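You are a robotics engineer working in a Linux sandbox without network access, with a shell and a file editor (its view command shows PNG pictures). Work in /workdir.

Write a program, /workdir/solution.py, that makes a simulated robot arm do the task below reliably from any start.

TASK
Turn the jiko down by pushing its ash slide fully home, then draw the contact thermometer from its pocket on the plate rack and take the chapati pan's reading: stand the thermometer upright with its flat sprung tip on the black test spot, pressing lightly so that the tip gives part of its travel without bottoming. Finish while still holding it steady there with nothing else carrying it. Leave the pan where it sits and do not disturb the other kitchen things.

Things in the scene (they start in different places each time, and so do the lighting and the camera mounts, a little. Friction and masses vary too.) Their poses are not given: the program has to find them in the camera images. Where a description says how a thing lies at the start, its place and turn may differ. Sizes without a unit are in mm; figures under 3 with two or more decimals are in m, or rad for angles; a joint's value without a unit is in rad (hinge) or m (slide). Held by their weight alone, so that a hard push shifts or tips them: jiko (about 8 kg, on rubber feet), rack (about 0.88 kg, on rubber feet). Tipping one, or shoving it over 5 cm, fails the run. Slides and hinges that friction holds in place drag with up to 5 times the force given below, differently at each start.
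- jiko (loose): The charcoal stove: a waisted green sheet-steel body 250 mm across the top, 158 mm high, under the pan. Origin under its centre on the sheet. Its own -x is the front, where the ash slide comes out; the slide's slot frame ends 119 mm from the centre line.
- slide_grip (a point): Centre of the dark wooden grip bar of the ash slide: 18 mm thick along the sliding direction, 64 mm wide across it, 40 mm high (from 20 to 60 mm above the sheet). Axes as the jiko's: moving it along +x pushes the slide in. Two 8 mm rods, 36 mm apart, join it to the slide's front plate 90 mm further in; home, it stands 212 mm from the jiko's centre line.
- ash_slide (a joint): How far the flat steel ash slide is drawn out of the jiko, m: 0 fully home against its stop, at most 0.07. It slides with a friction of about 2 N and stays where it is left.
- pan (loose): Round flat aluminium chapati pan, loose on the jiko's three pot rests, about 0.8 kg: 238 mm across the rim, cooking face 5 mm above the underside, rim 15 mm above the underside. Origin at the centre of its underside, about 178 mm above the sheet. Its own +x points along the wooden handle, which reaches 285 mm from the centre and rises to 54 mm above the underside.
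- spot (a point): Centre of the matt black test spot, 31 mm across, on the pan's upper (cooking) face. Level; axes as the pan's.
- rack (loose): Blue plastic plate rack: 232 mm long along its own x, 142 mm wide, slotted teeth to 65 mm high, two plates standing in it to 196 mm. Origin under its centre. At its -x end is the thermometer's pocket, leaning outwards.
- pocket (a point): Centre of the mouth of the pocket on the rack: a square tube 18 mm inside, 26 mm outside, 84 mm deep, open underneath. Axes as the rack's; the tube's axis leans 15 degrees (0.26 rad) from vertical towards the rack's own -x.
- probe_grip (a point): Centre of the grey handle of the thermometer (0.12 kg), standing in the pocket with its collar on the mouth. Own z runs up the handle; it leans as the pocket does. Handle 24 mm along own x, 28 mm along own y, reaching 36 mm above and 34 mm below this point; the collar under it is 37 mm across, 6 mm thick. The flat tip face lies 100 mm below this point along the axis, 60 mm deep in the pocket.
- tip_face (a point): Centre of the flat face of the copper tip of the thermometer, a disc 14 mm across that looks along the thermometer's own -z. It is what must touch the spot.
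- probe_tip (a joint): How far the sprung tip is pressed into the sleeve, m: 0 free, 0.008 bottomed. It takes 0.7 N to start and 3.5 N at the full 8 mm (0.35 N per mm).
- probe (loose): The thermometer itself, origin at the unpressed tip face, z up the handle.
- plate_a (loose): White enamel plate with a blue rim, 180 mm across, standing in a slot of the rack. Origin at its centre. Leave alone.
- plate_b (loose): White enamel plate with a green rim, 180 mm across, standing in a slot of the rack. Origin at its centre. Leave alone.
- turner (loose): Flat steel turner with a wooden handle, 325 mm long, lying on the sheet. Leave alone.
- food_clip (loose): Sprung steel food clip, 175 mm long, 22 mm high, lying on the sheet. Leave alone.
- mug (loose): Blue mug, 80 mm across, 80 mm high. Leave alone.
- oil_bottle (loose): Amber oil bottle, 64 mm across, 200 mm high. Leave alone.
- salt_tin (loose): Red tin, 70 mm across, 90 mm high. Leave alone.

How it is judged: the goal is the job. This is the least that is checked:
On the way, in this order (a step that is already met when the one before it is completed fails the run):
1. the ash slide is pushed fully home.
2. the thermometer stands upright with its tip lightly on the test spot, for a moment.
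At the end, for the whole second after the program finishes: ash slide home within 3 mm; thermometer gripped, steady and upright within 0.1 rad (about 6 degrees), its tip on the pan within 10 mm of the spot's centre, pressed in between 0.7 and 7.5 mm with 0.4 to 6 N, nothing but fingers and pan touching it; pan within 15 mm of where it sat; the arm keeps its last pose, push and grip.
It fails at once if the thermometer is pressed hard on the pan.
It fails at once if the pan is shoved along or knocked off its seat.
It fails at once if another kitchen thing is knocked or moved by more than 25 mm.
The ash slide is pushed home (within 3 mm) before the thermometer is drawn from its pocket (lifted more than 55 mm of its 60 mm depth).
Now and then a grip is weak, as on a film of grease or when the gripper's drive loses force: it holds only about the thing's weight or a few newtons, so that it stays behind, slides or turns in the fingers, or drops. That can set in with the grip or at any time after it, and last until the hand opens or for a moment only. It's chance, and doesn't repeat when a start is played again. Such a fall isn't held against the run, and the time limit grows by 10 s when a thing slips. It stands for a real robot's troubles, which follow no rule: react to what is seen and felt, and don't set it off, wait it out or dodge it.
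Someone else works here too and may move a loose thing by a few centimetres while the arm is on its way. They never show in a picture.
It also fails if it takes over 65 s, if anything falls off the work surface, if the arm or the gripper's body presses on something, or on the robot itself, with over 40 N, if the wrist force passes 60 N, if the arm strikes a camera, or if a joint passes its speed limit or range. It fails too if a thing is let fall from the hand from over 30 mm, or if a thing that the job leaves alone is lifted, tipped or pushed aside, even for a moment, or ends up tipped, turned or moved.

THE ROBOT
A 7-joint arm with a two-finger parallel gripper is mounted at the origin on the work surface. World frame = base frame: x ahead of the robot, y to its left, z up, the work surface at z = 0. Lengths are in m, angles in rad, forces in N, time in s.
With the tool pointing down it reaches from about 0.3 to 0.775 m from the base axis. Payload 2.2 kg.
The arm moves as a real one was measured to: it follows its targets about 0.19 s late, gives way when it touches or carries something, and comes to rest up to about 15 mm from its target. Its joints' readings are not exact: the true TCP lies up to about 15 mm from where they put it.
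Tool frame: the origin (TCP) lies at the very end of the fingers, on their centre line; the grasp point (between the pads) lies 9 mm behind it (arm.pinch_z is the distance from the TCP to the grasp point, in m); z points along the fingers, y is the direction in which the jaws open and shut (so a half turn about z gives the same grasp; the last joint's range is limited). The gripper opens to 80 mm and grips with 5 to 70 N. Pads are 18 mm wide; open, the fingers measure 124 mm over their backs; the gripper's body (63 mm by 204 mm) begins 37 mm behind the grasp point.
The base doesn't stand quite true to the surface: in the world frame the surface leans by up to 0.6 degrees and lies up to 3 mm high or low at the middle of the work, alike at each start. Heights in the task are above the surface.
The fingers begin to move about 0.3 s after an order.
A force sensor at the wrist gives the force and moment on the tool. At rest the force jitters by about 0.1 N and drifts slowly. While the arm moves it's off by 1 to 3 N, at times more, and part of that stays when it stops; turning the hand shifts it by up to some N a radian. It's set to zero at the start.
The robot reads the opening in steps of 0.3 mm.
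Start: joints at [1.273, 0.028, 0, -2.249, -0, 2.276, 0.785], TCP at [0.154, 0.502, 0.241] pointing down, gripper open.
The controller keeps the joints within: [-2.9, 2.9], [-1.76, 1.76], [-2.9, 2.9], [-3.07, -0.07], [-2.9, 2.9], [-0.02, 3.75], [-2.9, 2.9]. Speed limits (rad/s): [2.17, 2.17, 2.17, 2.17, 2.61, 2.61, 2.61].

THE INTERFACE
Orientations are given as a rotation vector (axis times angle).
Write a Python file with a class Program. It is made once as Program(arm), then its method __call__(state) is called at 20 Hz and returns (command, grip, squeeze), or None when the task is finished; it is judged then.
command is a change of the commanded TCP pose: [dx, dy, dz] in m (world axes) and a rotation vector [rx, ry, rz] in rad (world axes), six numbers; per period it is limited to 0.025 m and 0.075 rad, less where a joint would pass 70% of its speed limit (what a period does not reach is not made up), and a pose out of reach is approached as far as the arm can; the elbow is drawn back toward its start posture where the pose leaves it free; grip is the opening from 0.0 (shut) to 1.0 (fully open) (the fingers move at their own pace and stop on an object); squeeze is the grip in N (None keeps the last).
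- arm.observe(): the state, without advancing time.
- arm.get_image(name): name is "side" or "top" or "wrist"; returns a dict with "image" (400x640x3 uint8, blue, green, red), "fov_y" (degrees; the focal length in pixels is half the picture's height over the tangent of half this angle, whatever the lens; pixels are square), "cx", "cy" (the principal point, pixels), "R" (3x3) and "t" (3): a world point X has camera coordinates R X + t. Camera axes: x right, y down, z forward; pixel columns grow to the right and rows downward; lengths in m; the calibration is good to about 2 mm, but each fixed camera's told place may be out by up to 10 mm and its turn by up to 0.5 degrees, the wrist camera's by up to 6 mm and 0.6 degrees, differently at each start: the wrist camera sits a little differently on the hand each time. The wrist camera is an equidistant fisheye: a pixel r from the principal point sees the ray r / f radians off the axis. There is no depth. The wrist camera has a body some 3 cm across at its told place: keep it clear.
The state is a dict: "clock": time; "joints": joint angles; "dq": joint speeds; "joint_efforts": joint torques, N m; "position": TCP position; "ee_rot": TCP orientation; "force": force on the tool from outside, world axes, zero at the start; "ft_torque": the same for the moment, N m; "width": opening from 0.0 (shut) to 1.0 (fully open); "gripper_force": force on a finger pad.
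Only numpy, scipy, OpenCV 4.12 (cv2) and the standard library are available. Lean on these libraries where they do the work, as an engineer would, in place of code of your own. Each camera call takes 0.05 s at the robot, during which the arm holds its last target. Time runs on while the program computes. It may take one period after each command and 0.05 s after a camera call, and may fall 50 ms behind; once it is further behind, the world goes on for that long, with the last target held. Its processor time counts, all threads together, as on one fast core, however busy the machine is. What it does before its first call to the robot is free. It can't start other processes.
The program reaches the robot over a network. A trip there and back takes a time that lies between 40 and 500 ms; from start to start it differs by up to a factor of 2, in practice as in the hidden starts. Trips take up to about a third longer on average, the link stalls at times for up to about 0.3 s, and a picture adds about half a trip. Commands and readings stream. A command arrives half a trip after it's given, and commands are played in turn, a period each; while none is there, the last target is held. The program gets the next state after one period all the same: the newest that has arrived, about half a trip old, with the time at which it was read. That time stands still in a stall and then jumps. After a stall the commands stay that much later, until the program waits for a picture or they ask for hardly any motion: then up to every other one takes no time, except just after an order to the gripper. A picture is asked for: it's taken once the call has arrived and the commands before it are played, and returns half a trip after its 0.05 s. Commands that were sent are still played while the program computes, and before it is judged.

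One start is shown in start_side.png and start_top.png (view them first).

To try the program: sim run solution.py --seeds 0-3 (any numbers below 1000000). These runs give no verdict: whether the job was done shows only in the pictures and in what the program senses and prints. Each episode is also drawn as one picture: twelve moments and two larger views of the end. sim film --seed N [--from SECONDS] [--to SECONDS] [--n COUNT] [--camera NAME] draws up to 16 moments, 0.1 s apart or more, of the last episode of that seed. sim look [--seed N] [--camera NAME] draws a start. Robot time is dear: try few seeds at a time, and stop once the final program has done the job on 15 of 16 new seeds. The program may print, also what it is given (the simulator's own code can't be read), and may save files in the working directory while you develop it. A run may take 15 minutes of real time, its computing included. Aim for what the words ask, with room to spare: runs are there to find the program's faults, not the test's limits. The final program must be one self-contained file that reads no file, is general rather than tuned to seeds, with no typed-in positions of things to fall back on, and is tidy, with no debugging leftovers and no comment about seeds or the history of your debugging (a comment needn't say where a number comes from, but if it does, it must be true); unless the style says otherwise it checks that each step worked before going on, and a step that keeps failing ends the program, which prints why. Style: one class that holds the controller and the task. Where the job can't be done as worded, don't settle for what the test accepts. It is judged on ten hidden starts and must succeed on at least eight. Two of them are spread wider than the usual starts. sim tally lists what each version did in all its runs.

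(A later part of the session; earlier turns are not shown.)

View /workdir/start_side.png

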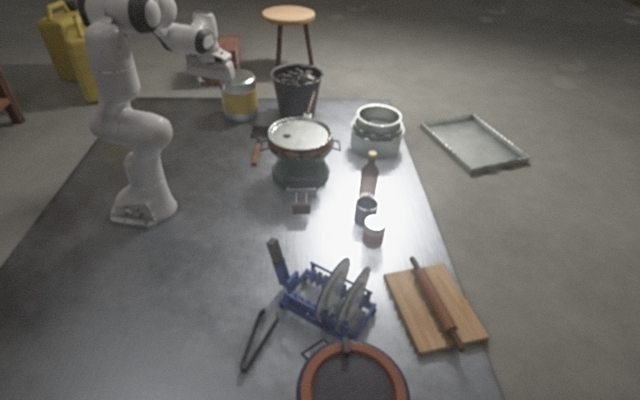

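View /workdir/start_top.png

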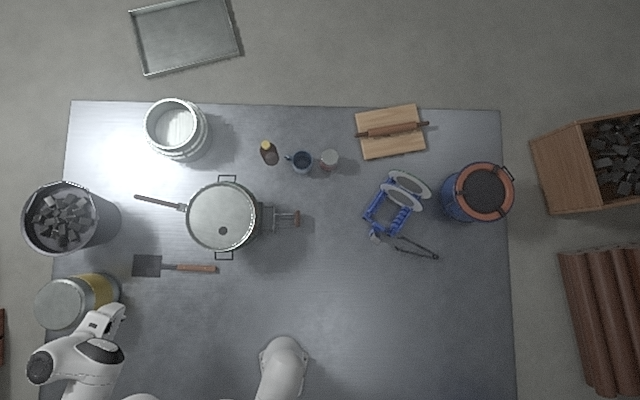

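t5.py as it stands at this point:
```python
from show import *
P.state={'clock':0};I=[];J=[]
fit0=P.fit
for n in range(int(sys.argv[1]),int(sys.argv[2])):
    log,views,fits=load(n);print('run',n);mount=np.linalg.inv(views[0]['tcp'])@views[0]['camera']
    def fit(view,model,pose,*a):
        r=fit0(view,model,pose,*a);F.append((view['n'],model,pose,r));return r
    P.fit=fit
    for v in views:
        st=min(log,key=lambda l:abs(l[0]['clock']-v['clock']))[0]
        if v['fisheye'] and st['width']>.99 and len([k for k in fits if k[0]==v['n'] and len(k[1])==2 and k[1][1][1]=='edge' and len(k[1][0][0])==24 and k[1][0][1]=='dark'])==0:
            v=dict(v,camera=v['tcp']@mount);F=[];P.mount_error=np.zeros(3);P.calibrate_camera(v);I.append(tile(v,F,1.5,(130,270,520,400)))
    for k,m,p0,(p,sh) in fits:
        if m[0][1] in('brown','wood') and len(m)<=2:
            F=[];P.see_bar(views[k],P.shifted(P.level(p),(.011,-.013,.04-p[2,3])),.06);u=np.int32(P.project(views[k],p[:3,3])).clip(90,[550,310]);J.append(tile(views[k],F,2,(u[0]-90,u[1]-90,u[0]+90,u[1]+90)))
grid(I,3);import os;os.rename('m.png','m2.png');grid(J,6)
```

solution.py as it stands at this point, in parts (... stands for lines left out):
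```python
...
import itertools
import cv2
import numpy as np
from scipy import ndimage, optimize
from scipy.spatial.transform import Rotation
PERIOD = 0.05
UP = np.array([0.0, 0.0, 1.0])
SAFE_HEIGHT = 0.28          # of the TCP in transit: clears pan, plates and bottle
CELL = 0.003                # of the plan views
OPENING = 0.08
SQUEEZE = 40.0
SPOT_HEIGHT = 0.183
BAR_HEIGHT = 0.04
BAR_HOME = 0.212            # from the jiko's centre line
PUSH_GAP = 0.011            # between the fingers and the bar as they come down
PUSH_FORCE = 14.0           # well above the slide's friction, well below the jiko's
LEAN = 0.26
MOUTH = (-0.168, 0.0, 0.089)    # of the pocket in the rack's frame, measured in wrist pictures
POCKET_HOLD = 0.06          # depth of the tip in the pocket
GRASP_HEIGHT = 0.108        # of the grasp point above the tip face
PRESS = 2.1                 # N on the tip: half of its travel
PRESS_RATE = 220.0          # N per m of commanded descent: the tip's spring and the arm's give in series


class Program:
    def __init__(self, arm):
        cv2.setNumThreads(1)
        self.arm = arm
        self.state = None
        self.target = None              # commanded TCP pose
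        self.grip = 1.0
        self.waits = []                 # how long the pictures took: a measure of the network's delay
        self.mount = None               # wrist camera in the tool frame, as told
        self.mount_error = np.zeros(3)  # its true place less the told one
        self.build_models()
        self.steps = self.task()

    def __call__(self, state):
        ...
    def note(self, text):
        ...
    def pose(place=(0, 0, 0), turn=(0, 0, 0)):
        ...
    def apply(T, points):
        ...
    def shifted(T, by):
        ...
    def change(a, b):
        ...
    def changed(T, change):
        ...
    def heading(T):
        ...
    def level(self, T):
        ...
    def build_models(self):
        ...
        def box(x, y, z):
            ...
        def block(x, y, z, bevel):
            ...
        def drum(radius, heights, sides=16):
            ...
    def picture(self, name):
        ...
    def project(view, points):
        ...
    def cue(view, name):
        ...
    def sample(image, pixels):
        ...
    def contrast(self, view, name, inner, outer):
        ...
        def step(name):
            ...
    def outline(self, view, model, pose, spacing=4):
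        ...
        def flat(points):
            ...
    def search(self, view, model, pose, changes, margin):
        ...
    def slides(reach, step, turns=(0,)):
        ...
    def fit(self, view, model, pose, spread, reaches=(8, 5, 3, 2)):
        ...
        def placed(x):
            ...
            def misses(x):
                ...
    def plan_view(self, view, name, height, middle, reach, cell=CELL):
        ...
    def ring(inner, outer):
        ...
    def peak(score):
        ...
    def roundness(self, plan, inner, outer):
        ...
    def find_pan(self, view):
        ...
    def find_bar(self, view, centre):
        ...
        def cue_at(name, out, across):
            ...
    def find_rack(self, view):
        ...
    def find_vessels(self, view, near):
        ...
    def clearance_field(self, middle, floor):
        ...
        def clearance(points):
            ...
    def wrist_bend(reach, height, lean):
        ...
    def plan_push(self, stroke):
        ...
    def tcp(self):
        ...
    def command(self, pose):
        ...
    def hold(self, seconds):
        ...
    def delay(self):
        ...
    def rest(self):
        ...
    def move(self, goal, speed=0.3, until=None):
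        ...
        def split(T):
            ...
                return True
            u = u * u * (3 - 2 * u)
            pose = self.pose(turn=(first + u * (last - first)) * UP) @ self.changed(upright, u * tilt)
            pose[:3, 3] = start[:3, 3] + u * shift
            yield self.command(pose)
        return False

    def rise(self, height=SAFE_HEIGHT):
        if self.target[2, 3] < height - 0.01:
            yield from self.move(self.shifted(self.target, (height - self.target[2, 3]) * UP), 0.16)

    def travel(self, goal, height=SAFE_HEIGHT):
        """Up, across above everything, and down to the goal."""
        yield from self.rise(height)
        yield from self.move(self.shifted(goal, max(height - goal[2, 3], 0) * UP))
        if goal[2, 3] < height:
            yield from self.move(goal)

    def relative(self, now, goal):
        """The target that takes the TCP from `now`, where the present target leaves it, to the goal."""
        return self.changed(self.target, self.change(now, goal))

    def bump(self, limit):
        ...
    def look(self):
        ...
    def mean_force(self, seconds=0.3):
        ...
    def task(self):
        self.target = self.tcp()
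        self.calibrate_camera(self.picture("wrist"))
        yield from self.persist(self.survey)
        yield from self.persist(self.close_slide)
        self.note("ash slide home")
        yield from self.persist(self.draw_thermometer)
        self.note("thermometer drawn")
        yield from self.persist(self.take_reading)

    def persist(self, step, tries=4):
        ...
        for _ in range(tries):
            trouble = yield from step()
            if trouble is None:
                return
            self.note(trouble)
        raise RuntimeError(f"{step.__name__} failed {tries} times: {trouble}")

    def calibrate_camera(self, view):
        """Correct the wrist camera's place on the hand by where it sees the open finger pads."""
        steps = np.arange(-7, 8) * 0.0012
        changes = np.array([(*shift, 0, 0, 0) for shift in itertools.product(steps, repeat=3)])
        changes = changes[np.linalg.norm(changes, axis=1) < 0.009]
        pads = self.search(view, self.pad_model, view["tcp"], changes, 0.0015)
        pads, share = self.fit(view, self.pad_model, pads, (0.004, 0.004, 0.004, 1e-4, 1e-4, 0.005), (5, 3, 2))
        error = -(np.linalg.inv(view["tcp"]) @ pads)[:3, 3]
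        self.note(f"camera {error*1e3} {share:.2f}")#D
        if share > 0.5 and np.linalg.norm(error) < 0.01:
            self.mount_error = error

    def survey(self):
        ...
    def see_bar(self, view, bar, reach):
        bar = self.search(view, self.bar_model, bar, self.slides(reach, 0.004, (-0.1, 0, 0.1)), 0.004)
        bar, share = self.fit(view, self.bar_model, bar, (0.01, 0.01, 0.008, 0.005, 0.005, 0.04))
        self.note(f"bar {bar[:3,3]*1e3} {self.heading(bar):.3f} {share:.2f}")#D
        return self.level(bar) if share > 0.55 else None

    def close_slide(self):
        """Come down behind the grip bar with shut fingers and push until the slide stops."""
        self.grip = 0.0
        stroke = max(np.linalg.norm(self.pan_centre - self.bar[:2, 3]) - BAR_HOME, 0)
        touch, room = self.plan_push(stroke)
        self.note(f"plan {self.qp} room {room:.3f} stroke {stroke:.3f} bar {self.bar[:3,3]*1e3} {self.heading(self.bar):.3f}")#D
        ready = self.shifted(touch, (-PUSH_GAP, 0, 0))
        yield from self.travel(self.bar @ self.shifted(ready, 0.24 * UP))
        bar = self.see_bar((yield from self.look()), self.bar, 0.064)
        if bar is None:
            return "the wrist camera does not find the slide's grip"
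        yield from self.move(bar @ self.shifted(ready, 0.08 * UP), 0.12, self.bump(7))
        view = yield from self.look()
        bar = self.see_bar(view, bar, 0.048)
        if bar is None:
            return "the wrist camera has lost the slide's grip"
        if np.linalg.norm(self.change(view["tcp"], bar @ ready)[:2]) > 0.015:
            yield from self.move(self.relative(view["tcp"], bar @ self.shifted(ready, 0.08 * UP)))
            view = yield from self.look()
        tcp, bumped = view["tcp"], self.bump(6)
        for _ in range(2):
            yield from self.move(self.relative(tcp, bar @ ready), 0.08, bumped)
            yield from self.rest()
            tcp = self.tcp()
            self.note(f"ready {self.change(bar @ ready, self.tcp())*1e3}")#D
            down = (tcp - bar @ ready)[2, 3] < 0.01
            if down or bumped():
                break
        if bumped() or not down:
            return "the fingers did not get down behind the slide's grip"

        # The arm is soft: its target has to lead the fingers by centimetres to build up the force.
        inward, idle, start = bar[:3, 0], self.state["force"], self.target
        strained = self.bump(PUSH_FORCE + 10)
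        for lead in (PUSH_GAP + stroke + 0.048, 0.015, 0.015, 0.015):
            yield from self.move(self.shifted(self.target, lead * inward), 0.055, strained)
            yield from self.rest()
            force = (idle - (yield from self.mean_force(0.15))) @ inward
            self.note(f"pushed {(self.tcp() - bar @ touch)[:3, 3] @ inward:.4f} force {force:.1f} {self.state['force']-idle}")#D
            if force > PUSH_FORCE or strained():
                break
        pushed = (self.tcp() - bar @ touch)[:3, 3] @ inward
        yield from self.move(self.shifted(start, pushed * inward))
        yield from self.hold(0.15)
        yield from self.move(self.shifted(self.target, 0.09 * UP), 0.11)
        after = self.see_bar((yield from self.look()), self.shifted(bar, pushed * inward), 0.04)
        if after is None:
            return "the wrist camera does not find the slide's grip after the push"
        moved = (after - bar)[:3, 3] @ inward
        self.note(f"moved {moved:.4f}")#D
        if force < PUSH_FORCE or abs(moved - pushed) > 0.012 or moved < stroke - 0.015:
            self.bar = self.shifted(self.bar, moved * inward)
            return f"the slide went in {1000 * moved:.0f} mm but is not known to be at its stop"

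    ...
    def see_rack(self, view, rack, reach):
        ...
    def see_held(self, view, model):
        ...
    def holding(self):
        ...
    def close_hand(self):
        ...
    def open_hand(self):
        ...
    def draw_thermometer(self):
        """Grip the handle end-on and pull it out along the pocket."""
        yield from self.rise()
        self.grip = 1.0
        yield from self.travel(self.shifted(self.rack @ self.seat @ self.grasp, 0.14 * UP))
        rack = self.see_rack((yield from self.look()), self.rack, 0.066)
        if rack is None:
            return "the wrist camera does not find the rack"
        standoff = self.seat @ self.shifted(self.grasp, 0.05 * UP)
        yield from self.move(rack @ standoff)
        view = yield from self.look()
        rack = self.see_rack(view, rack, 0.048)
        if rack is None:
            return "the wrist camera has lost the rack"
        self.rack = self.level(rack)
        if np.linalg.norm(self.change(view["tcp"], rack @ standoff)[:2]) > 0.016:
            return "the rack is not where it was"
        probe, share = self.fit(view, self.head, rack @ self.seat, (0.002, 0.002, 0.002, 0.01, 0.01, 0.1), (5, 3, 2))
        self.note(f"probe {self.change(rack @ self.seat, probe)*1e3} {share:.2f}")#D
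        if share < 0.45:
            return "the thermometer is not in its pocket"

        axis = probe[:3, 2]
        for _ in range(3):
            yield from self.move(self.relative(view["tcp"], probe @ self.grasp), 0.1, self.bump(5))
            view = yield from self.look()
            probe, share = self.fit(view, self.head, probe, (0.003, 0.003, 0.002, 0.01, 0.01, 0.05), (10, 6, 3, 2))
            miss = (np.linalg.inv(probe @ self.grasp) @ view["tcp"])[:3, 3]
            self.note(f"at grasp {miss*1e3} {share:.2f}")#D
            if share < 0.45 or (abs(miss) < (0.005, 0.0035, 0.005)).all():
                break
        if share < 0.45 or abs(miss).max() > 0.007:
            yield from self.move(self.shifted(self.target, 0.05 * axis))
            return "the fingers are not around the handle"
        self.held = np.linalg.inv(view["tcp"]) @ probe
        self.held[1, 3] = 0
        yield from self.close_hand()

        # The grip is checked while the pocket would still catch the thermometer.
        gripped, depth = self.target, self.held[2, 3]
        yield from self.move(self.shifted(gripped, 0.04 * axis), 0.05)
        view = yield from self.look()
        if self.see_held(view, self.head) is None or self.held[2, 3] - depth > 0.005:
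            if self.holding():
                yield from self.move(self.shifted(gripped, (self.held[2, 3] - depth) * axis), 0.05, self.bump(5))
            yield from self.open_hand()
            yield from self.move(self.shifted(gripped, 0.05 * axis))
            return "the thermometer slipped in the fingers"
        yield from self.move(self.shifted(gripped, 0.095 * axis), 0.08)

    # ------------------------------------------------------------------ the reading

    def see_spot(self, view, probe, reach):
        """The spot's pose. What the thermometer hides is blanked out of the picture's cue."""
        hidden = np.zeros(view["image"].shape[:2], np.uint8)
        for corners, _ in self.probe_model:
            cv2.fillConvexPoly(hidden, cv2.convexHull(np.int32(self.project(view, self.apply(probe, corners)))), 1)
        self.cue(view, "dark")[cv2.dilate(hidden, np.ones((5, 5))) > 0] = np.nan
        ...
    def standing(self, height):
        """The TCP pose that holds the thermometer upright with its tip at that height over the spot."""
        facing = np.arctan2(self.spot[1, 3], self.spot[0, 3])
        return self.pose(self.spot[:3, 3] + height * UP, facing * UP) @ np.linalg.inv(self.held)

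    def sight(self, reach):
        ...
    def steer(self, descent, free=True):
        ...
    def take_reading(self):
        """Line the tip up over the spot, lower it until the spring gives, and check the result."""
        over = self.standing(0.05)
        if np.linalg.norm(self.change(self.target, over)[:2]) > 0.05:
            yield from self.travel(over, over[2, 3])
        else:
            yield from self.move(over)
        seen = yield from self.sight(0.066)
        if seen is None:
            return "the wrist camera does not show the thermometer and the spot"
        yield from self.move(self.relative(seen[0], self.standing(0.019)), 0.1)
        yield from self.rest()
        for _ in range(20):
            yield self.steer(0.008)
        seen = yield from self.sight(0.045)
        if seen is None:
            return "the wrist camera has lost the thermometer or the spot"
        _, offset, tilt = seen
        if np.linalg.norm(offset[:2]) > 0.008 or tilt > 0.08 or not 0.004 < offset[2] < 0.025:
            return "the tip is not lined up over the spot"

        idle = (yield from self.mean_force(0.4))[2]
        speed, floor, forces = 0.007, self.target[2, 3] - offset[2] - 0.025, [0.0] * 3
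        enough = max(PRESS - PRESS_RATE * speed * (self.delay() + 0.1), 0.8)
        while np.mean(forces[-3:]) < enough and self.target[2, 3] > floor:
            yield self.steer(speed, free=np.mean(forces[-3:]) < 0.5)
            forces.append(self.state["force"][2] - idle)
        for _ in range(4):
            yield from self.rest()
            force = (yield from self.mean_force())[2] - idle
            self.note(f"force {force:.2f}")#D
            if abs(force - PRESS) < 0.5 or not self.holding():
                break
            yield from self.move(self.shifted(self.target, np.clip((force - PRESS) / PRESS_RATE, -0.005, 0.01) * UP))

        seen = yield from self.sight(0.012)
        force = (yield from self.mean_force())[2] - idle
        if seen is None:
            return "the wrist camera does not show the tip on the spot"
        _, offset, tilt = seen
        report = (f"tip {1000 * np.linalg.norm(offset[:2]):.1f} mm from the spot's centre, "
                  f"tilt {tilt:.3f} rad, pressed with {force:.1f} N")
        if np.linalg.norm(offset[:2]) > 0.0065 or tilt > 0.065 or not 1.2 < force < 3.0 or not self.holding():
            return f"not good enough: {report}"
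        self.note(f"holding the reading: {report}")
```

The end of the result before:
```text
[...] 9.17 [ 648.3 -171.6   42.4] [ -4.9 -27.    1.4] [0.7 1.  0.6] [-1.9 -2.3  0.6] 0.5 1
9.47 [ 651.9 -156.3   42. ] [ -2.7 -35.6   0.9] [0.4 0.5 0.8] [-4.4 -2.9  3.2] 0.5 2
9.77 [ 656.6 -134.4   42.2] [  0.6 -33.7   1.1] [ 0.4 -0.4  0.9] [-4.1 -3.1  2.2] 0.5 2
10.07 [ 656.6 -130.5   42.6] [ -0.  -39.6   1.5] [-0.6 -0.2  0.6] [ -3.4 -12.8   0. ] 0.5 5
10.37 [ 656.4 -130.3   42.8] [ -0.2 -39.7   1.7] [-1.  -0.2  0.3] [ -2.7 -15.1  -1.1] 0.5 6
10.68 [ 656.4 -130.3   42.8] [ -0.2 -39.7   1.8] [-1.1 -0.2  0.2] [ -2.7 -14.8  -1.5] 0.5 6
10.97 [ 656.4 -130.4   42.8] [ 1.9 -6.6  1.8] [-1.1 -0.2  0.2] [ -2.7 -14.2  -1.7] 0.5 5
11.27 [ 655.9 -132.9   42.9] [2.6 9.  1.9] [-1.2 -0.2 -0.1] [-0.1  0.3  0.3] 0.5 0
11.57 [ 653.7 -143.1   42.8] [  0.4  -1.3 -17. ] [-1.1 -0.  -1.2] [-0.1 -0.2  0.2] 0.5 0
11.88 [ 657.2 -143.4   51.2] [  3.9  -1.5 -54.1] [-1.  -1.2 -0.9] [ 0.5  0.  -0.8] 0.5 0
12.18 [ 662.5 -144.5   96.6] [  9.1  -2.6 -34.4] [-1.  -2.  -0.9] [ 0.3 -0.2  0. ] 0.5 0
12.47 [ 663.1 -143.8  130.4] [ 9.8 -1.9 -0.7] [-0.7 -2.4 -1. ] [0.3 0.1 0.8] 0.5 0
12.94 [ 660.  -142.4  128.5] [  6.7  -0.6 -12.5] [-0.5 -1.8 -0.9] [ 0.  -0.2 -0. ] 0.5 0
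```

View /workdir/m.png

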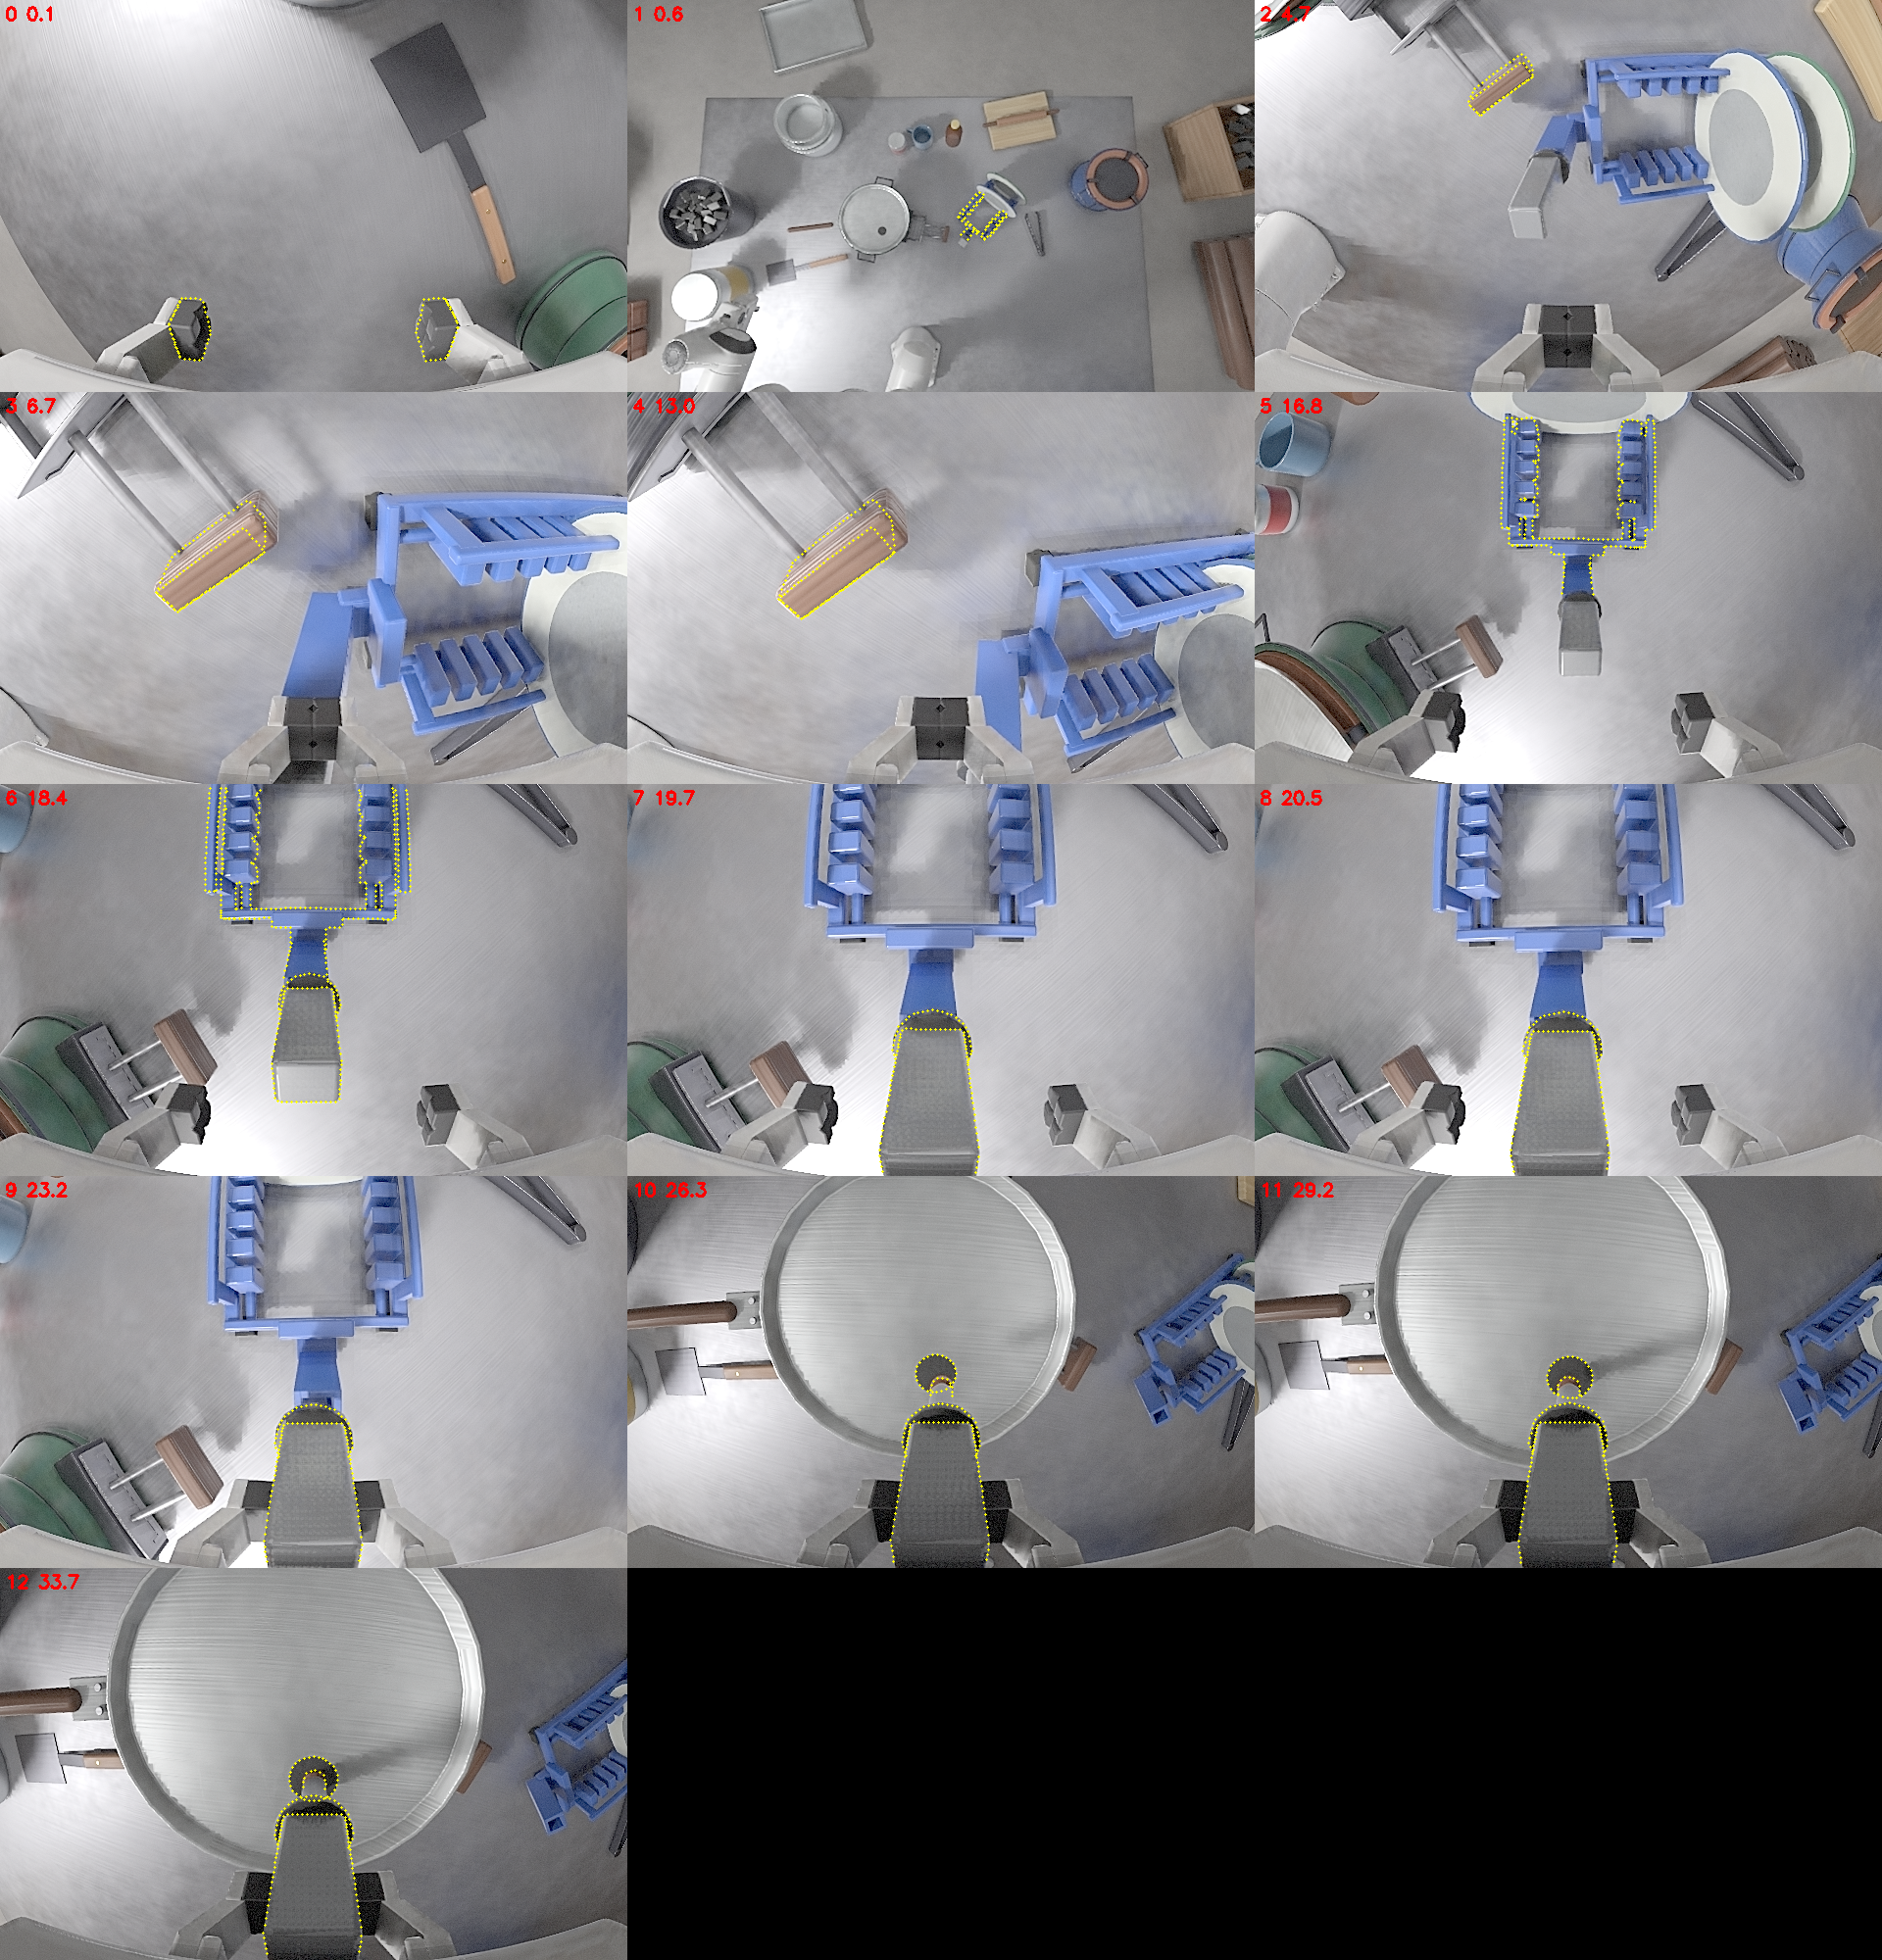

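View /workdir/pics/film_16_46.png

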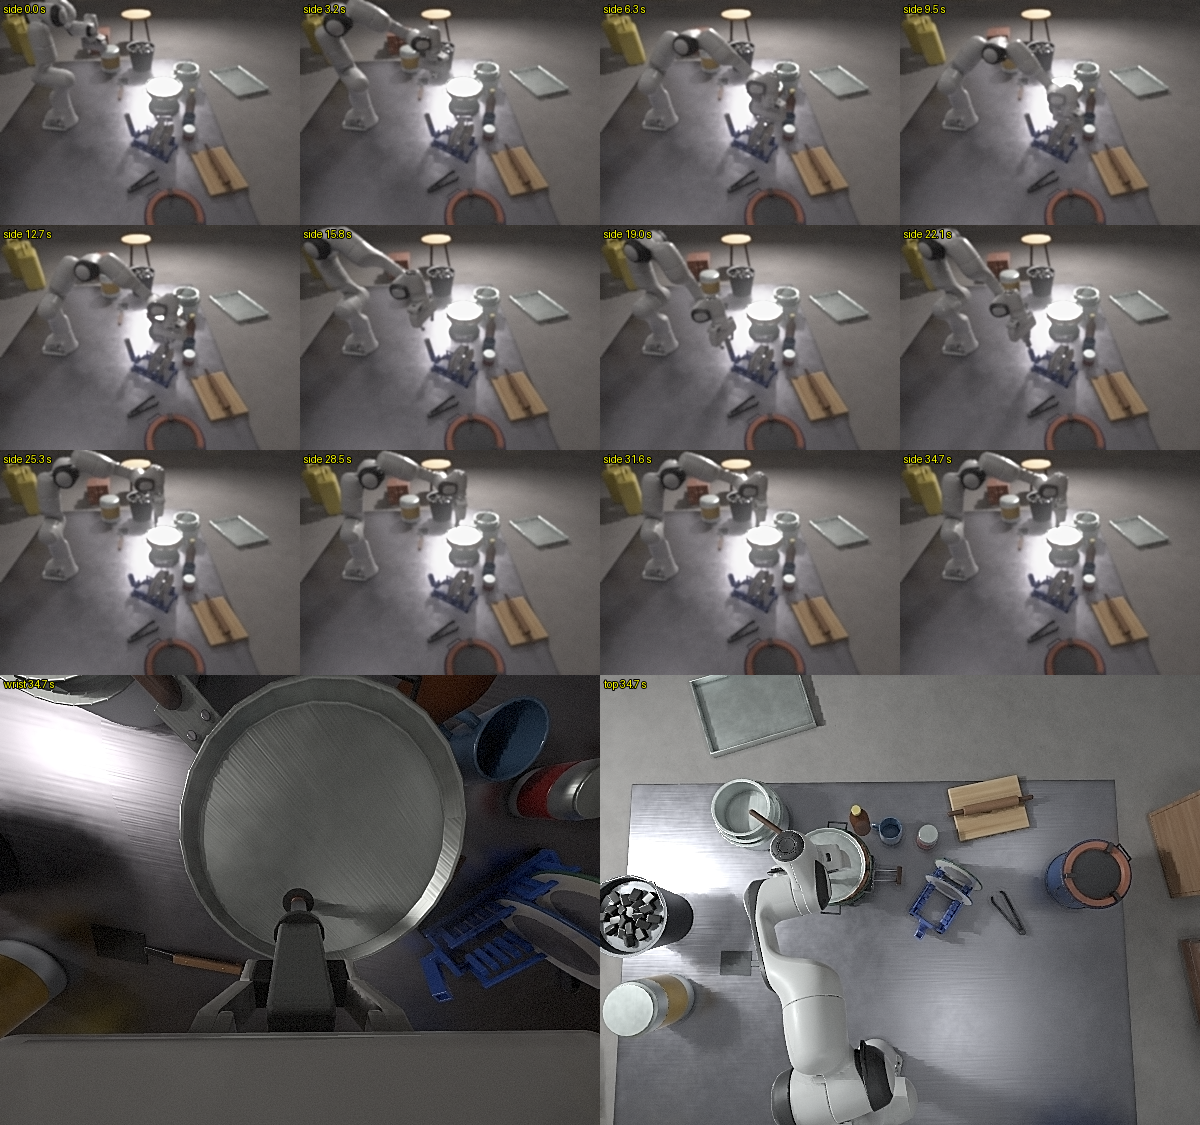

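```bash
cd /workdir; python3 - <<'E'
s=open('solution.py').read()
def rep(a,b,n=1):
    global s
    assert s.count(a)>=1,a
    s=s.replace(a,b)
rep('''        bar = self.search(view, self.bar_model, bar, self.slides(reach, 0.004, (-0.1, 0, 0.1)), 0.004)
        bar, share = self.fit(view, self.bar_model, bar, (0.01, 0.01, 0.008, 0.005, 0.005, 0.04))''','''        bar = self.shifted(bar, (BAR_HEIGHT - bar[2, 3]) * UP)
        bar = self.search(view, self.bar_model, bar, self.slides(reach, 0.004, (-0.1, 0, 0.1)), 0.004)
        bar = self.search(view, self.bar_model, bar, self.slides(0.004, 0.001, (-0.04, 0, 0.04)), 0.002)
        bar, share = self.fit(view, self.bar_model, bar, (0.01, 0.01, 0.001, 0.005, 0.005, 0.04), (5, 3, 2))''')
rep("        if bumped() or not down:\n","        if not down:\n")
rep('''        yield from self.persist(self.draw_thermometer)
        self.note("thermometer drawn")
        yield from self.persist(self.take_reading)
''','''        yield from self.persist(self.measure, tries=7)
''')
rep('''    def calibrate_camera(''','''    def measure(self):
        """Get hold of the thermometer, wherever it now is, and take the reading."""
        if not self.holding():
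            trouble = yield from (self.draw_thermometer() if self.fell_at is None else self.pick_up())
            if trouble:
                return trouble
            self.note("thermometer in hand")
        trouble = yield from self.take_reading()
        if trouble and not self.holding():
            place, pocket = self.tcp()[:2, 3], (self.rack @ self.seat @ self.grasp)[:2, 3]
            if self.fell_at is not None or np.linalg.norm(place - pocket) > 0.04:
                self.fell_at = place
            return "the thermometer has dropped"
        return trouble

    def calibrate_camera(''')
rep('''        self.build_models()
''','''        self.pan_centre = self.spot = self.bar = self.rack = self.vessels = None     # the layout
        self.held = None                # thermometer in the tool frame
        self.fell_at = None             # (x, y) over which it dropped
        self.build_models()
''')
rep('''        if share < 0.45:
            return "the thermometer is not in its pocket"''','''        if share < 0.6:
            if self.held is not None:
                self.fell_at = probe[:2, 3]
            return "the thermometer is not in its pocket"''')
rep('''    def rise(self, height=SAFE_HEIGHT):
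        if self.target[2, 3] < height - 0.01:
            yield from self.move(self.shifted(self.target, (height - self.target[2, 3]) * UP), 0.16)

    def travel(self, goal, height=SAFE_HEIGHT):
        """Up, across above everything, and down to the goal."""
        yield from self.rise(height)
        yield from self.move(self.shifted(goal, max(height - goal[2, 3], 0) * UP))
        if goal[2, 3] < height:
            yield from self.move(goal)
''','''    def rise(self, height=SAFE_HEIGHT, until=None):
        if self.target[2, 3] < height - 0.01:
            yield from self.move(self.shifted(self.target, (height - self.target[2, 3]) * UP), 0.16, until)

    def travel(self, goal, height=SAFE_HEIGHT, until=None):
        """Up, across above everything, and down to the goal."""
        yield from self.rise(height, until)
        yield from self.move(self.shifted(goal, max(height - goal[2, 3], 0) * UP), until=until)
        if goal[2, 3] < height:
            yield from self.move(goal, until=until)
''')
rep('''        over = self.standing(0.05)
        if np.linalg.norm(self.change(self.target, over)[:2]) > 0.05:
            yield from self.travel(over, over[2, 3])
        else:
            yield from self.move(over)
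''','''        over = self.standing(0.04)
        if np.linalg.norm(self.change(self.target, over)[:2]) > 0.05:
            yield from self.travel(over, over[2, 3] + 0.012, until=lambda: not self.holding())
        else:
            yield from self.move(over)
''')
rep('''        facing = np.arctan2(self.spot[1, 3], self.spot[0, 3])
''','''        # A hand that holds it aslant stands to one side, where the wrist has range to spare.
        facing = np.arctan2(self.spot[1, 3], self.spot[0, 3]) + (np.pi / 2 if self.held[0, 2] < -0.5 else 0)
''')
rep('''    # ------------------------------------------------------------------ the reading
''','''    def lying(self, tip, heading):
        """The pose of the thermometer on its side, with its tip over that point and pointing that way."""
        return self.pose(tip, heading * UP) @ self.pose(turn=(0, -np.pi / 2 - LYING_SLOPE, 0))

    def see_lying(self, view, probe, reach):
        """Fit a lying thermometer, trying it with either side of its handle up."""
        fits = []
        for roll in (0, np.pi / 2):
            rolled = probe @ self.pose(turn=roll * UP)
            rolled = self.search(view, self.probe_model, rolled, self.slides(reach, 0.002, (-0.05, 0, 0.05)), 0.003)
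            spread = (0.003, 0.003, 0.003, 0.03, 0.03, 0.05)
            rolled, share = self.fit(view, self.probe_model, rolled, spread, (5, 3, 2))
            fits.append((rolled @ self.pose(turn=-roll * UP), share))
        self.note(f"lying {fits[0][0][:3,3]*1e3} {fits[0][0][:3,2]} {fits[0][1]:.2f} {fits[1][1]:.2f}")#D
        return max(fits, key=lambda fit: fit[1])

    def find_lying(self, view):
        """The dropped thermometer: of the small copper-coloured specks, the one its outline fits on."""
        fits = []
        for floor, middle, reach in ((0.0, self.fell_at, 0.35), (SPOT_HEIGHT, self.pan_centre, 0.13)):
            copper, places = self.plan_view(view, "brown", floor + 0.02, middle, reach)
            speck = cv2.blur(copper, (3, 3)) - cv2.dilate(copper, self.ring(0.018, 0.024)[0])
            for _ in range(4):
                if speck.max() < 0.1:
                    break
                tip = places[self.peak(speck)]
                speck[np.linalg.norm(places - tip, axis=-1) < 0.02] = 0
                turns = self.slides(0, 1, np.radians(np.arange(0, 360, 3)))
                probe = self.search(view, self.probe_model, self.lying((*tip, floor + 0.022), 0), turns, 0.003)
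                fits.append(self.see_lying(view, probe, 0.008))
        return max(fits, key=lambda fit: fit[1], default=(None, 0))

    def pick_up(self):
        """Grip the dropped thermometer aslant, so that it can be stood upright without a new grip."""
        self.grip = 1.0
        azimuth = np.arctan2(self.fell_at[1], self.fell_at[0])
        for outward in (0.03, 0.18, -0.1):
            reach = np.clip(np.linalg.norm(self.fell_at) + outward, 0.33, 0.72)
            yield from self.travel(self.pose(turn=azimuth * UP) @ self.pose((reach, 0, 0.34), (np.pi, 0, 0)))
            probe, share = self.find_lying((yield from self.look()))
            if share > 0.6:
                break
        else:
            return "the dropped thermometer is not to be seen"
        self.fell_at = probe[:2, 3]

        grasp = (self.pose((0, 0, 0.1), (0, -SLANT, 0)) @ self.pose(turn=(np.pi, 0, 0))
                 @ self.pose((0, 0, self.arm.pinch_z)))
        yield from self.travel(self.shifted(probe @ grasp, 0.07 * UP))
        for rise in (0.025, 0.0):
            view = yield from self.look()
            probe, share = self.see_lying(view, probe, 0.016)
            if share < 0.5:
                return "the wrist camera has lost the dropped thermometer"
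            probe = self.lying(probe[:3, 3], np.arctan2(-probe[1, 2], -probe[0, 2]))
            if (yield from self.move(self.relative(view["tcp"], self.shifted(probe @ grasp, rise * UP)), 0.05, self.bump(5))):
                return "something is in the way of the dropped thermometer"
        yield from self.rest()
        self.held = np.linalg.inv(grasp)
        yield from self.close_hand()
        yield from self.move(self.shifted(self.target, 0.03 * UP))
        if self.see_held((yield from self.look()), self.probe_model) is None:
            yield from self.open_hand()
            return "the dropped thermometer did not come up with the fingers"

    # ------------------------------------------------------------------ the reading
''')
rep("PRESS = 2.1 ","LYING_SLOPE = 0.08          # of a thermometer lying on its collar and the end of its handle\nSLANT = 0.8                 # between it and the fingers that pick it up\nPRESS = 2.1 ")
open('solution.py','w').write(s)
E
python3 t5.py 0 17 | grep -E "bar|run" | awk '{printf "%s ",($1=="run")?"\n"$2":":$(NF-2)"/"$NF}'
cat > inj.py <<'E'
exec(open('/workdir/dev.py').read())
Dev=Program
MODE=open('/workdir/mode').read().split()
class Program(Dev):
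    t0=None
    def __call__(s,st):
        r=super().__call__(st)
        if r is None: return r
        p=st['position']
        if s.t0 is None and s.held is not None and st['width']<.42:
            if MODE[0]=='carry' and p[2]>.3 and p[1]>float(MODE[1]): s.t0=st['clock']
            if MODE[0]=='draw' and p[2]>float(MODE[1]): s.t0=st['clock']
            if s.t0: print('INJECT',s.t0,p)
        if s.t0 and st['clock']<s.t0+float(MODE[2]): return r[0],.385,r[2]
        return r
E
echo carry -0.27 0.6 > mode; sim run inj.py --seeds 3 | tail -n +14
```

View /workdir/m.png

```text

0: 39.765]/0.94 39.405]/0.90 38.858]/0.88 
1: 39.657]/0.89 39.732]/0.91 ]/0.89 39.709]/0.90 
2: 39.425]/0.98 37.807]/0.83 37.991]/0.83 
3: 39.705]/0.99 38.664]/0.91 38.327]/0.96 
4: ]/0.83 39.576]/0.95 39.841]/0.81 
5: 40.014]/0.93 41.168]/0.92 40.392]/0.92 
6: 39.658]/0.95 38.703]/0.99 37.889]/0.80 
7: ]/0.94 39.875]/0.87 39.736]/0.93 
8: 39.784]/0.90 40.667]/0.83 40.335]/0.84 
9: 39.935]/0.90 40.558]/0.95 39.977]/0.94 
10: 39.817]/1.00 38.556]/0.93 38.542]/0.87 
11: 39.713]/0.98 40.908]/0.81 40.536]/0.91 
12: 39.521]/0.91 38.516]/0.88 38.766]/0.87 
13: 39.739]/0.89 ]/0.64 40.359]/0.74 
14: 39.731]/0.93 40.103]/0.91 39.583]/0.95 
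15: 39.786]/0.95 40.911]/0.91 39.929]/0.91 
16: 39.745]/0.98 38.698]/0.95 38.582]/0.98      17.6 s  rack [ 401.7  -304.51   46.42] [-0.01  0.01 -0.64] 0.79
     17.6 s  probe [ -1.28   1.12  -2.29  -0.83 -10.62 -17.6 ] 0.97
     18.8 s  at grasp [-2.09  1.98 -0.9 ] 0.97
     21.3 s  held [  0.2   -1.03   0.72   9.34 -17.35  -1.75] 0.96
     22.0 s  thermometer in hand
    INJECT 23.075 [ 0.37 -0.27  0.33]
     24.8 s  held [ -74.94   -0.8   -15.17    7.16 -633.28   -0.89] 0.53
     24.8 s  the thermometer has dropped
     25.8 s  lying [418.72  17.82  20.72] [-0.64  0.77 -0.06] 0.90 0.94
     25.8 s  lying [ 732.02 -123.94   21.55] [ 0.65 -0.75 -0.1 ] 0.42 0.47
     25.8 s  lying [532.33  98.49 205.35] [-0.85 -0.52 -0.09] 0.36 0.39
     25.8 s  lying [754.9  110.43 206.12] [-0.33 -0.94 -0.08] 0.35 0.40
     30.5 s  resync [ 114.29   38.2   106.6   550.41 1013.71  344.11]
     30.5 s  lying [420.9   19.98  22.25] [-0.66  0.75 -0.07] 0.00 0.00
     30.5 s  the wrist camera has lost the dropped thermometer
     33.3 s  lying [425.87  26.65  20.55] [-0.67  0.74 -0.1 ] 0.95 0.95
seed 3 drawn, picture: /workdir/pics/film_21_3.png
1 run
```

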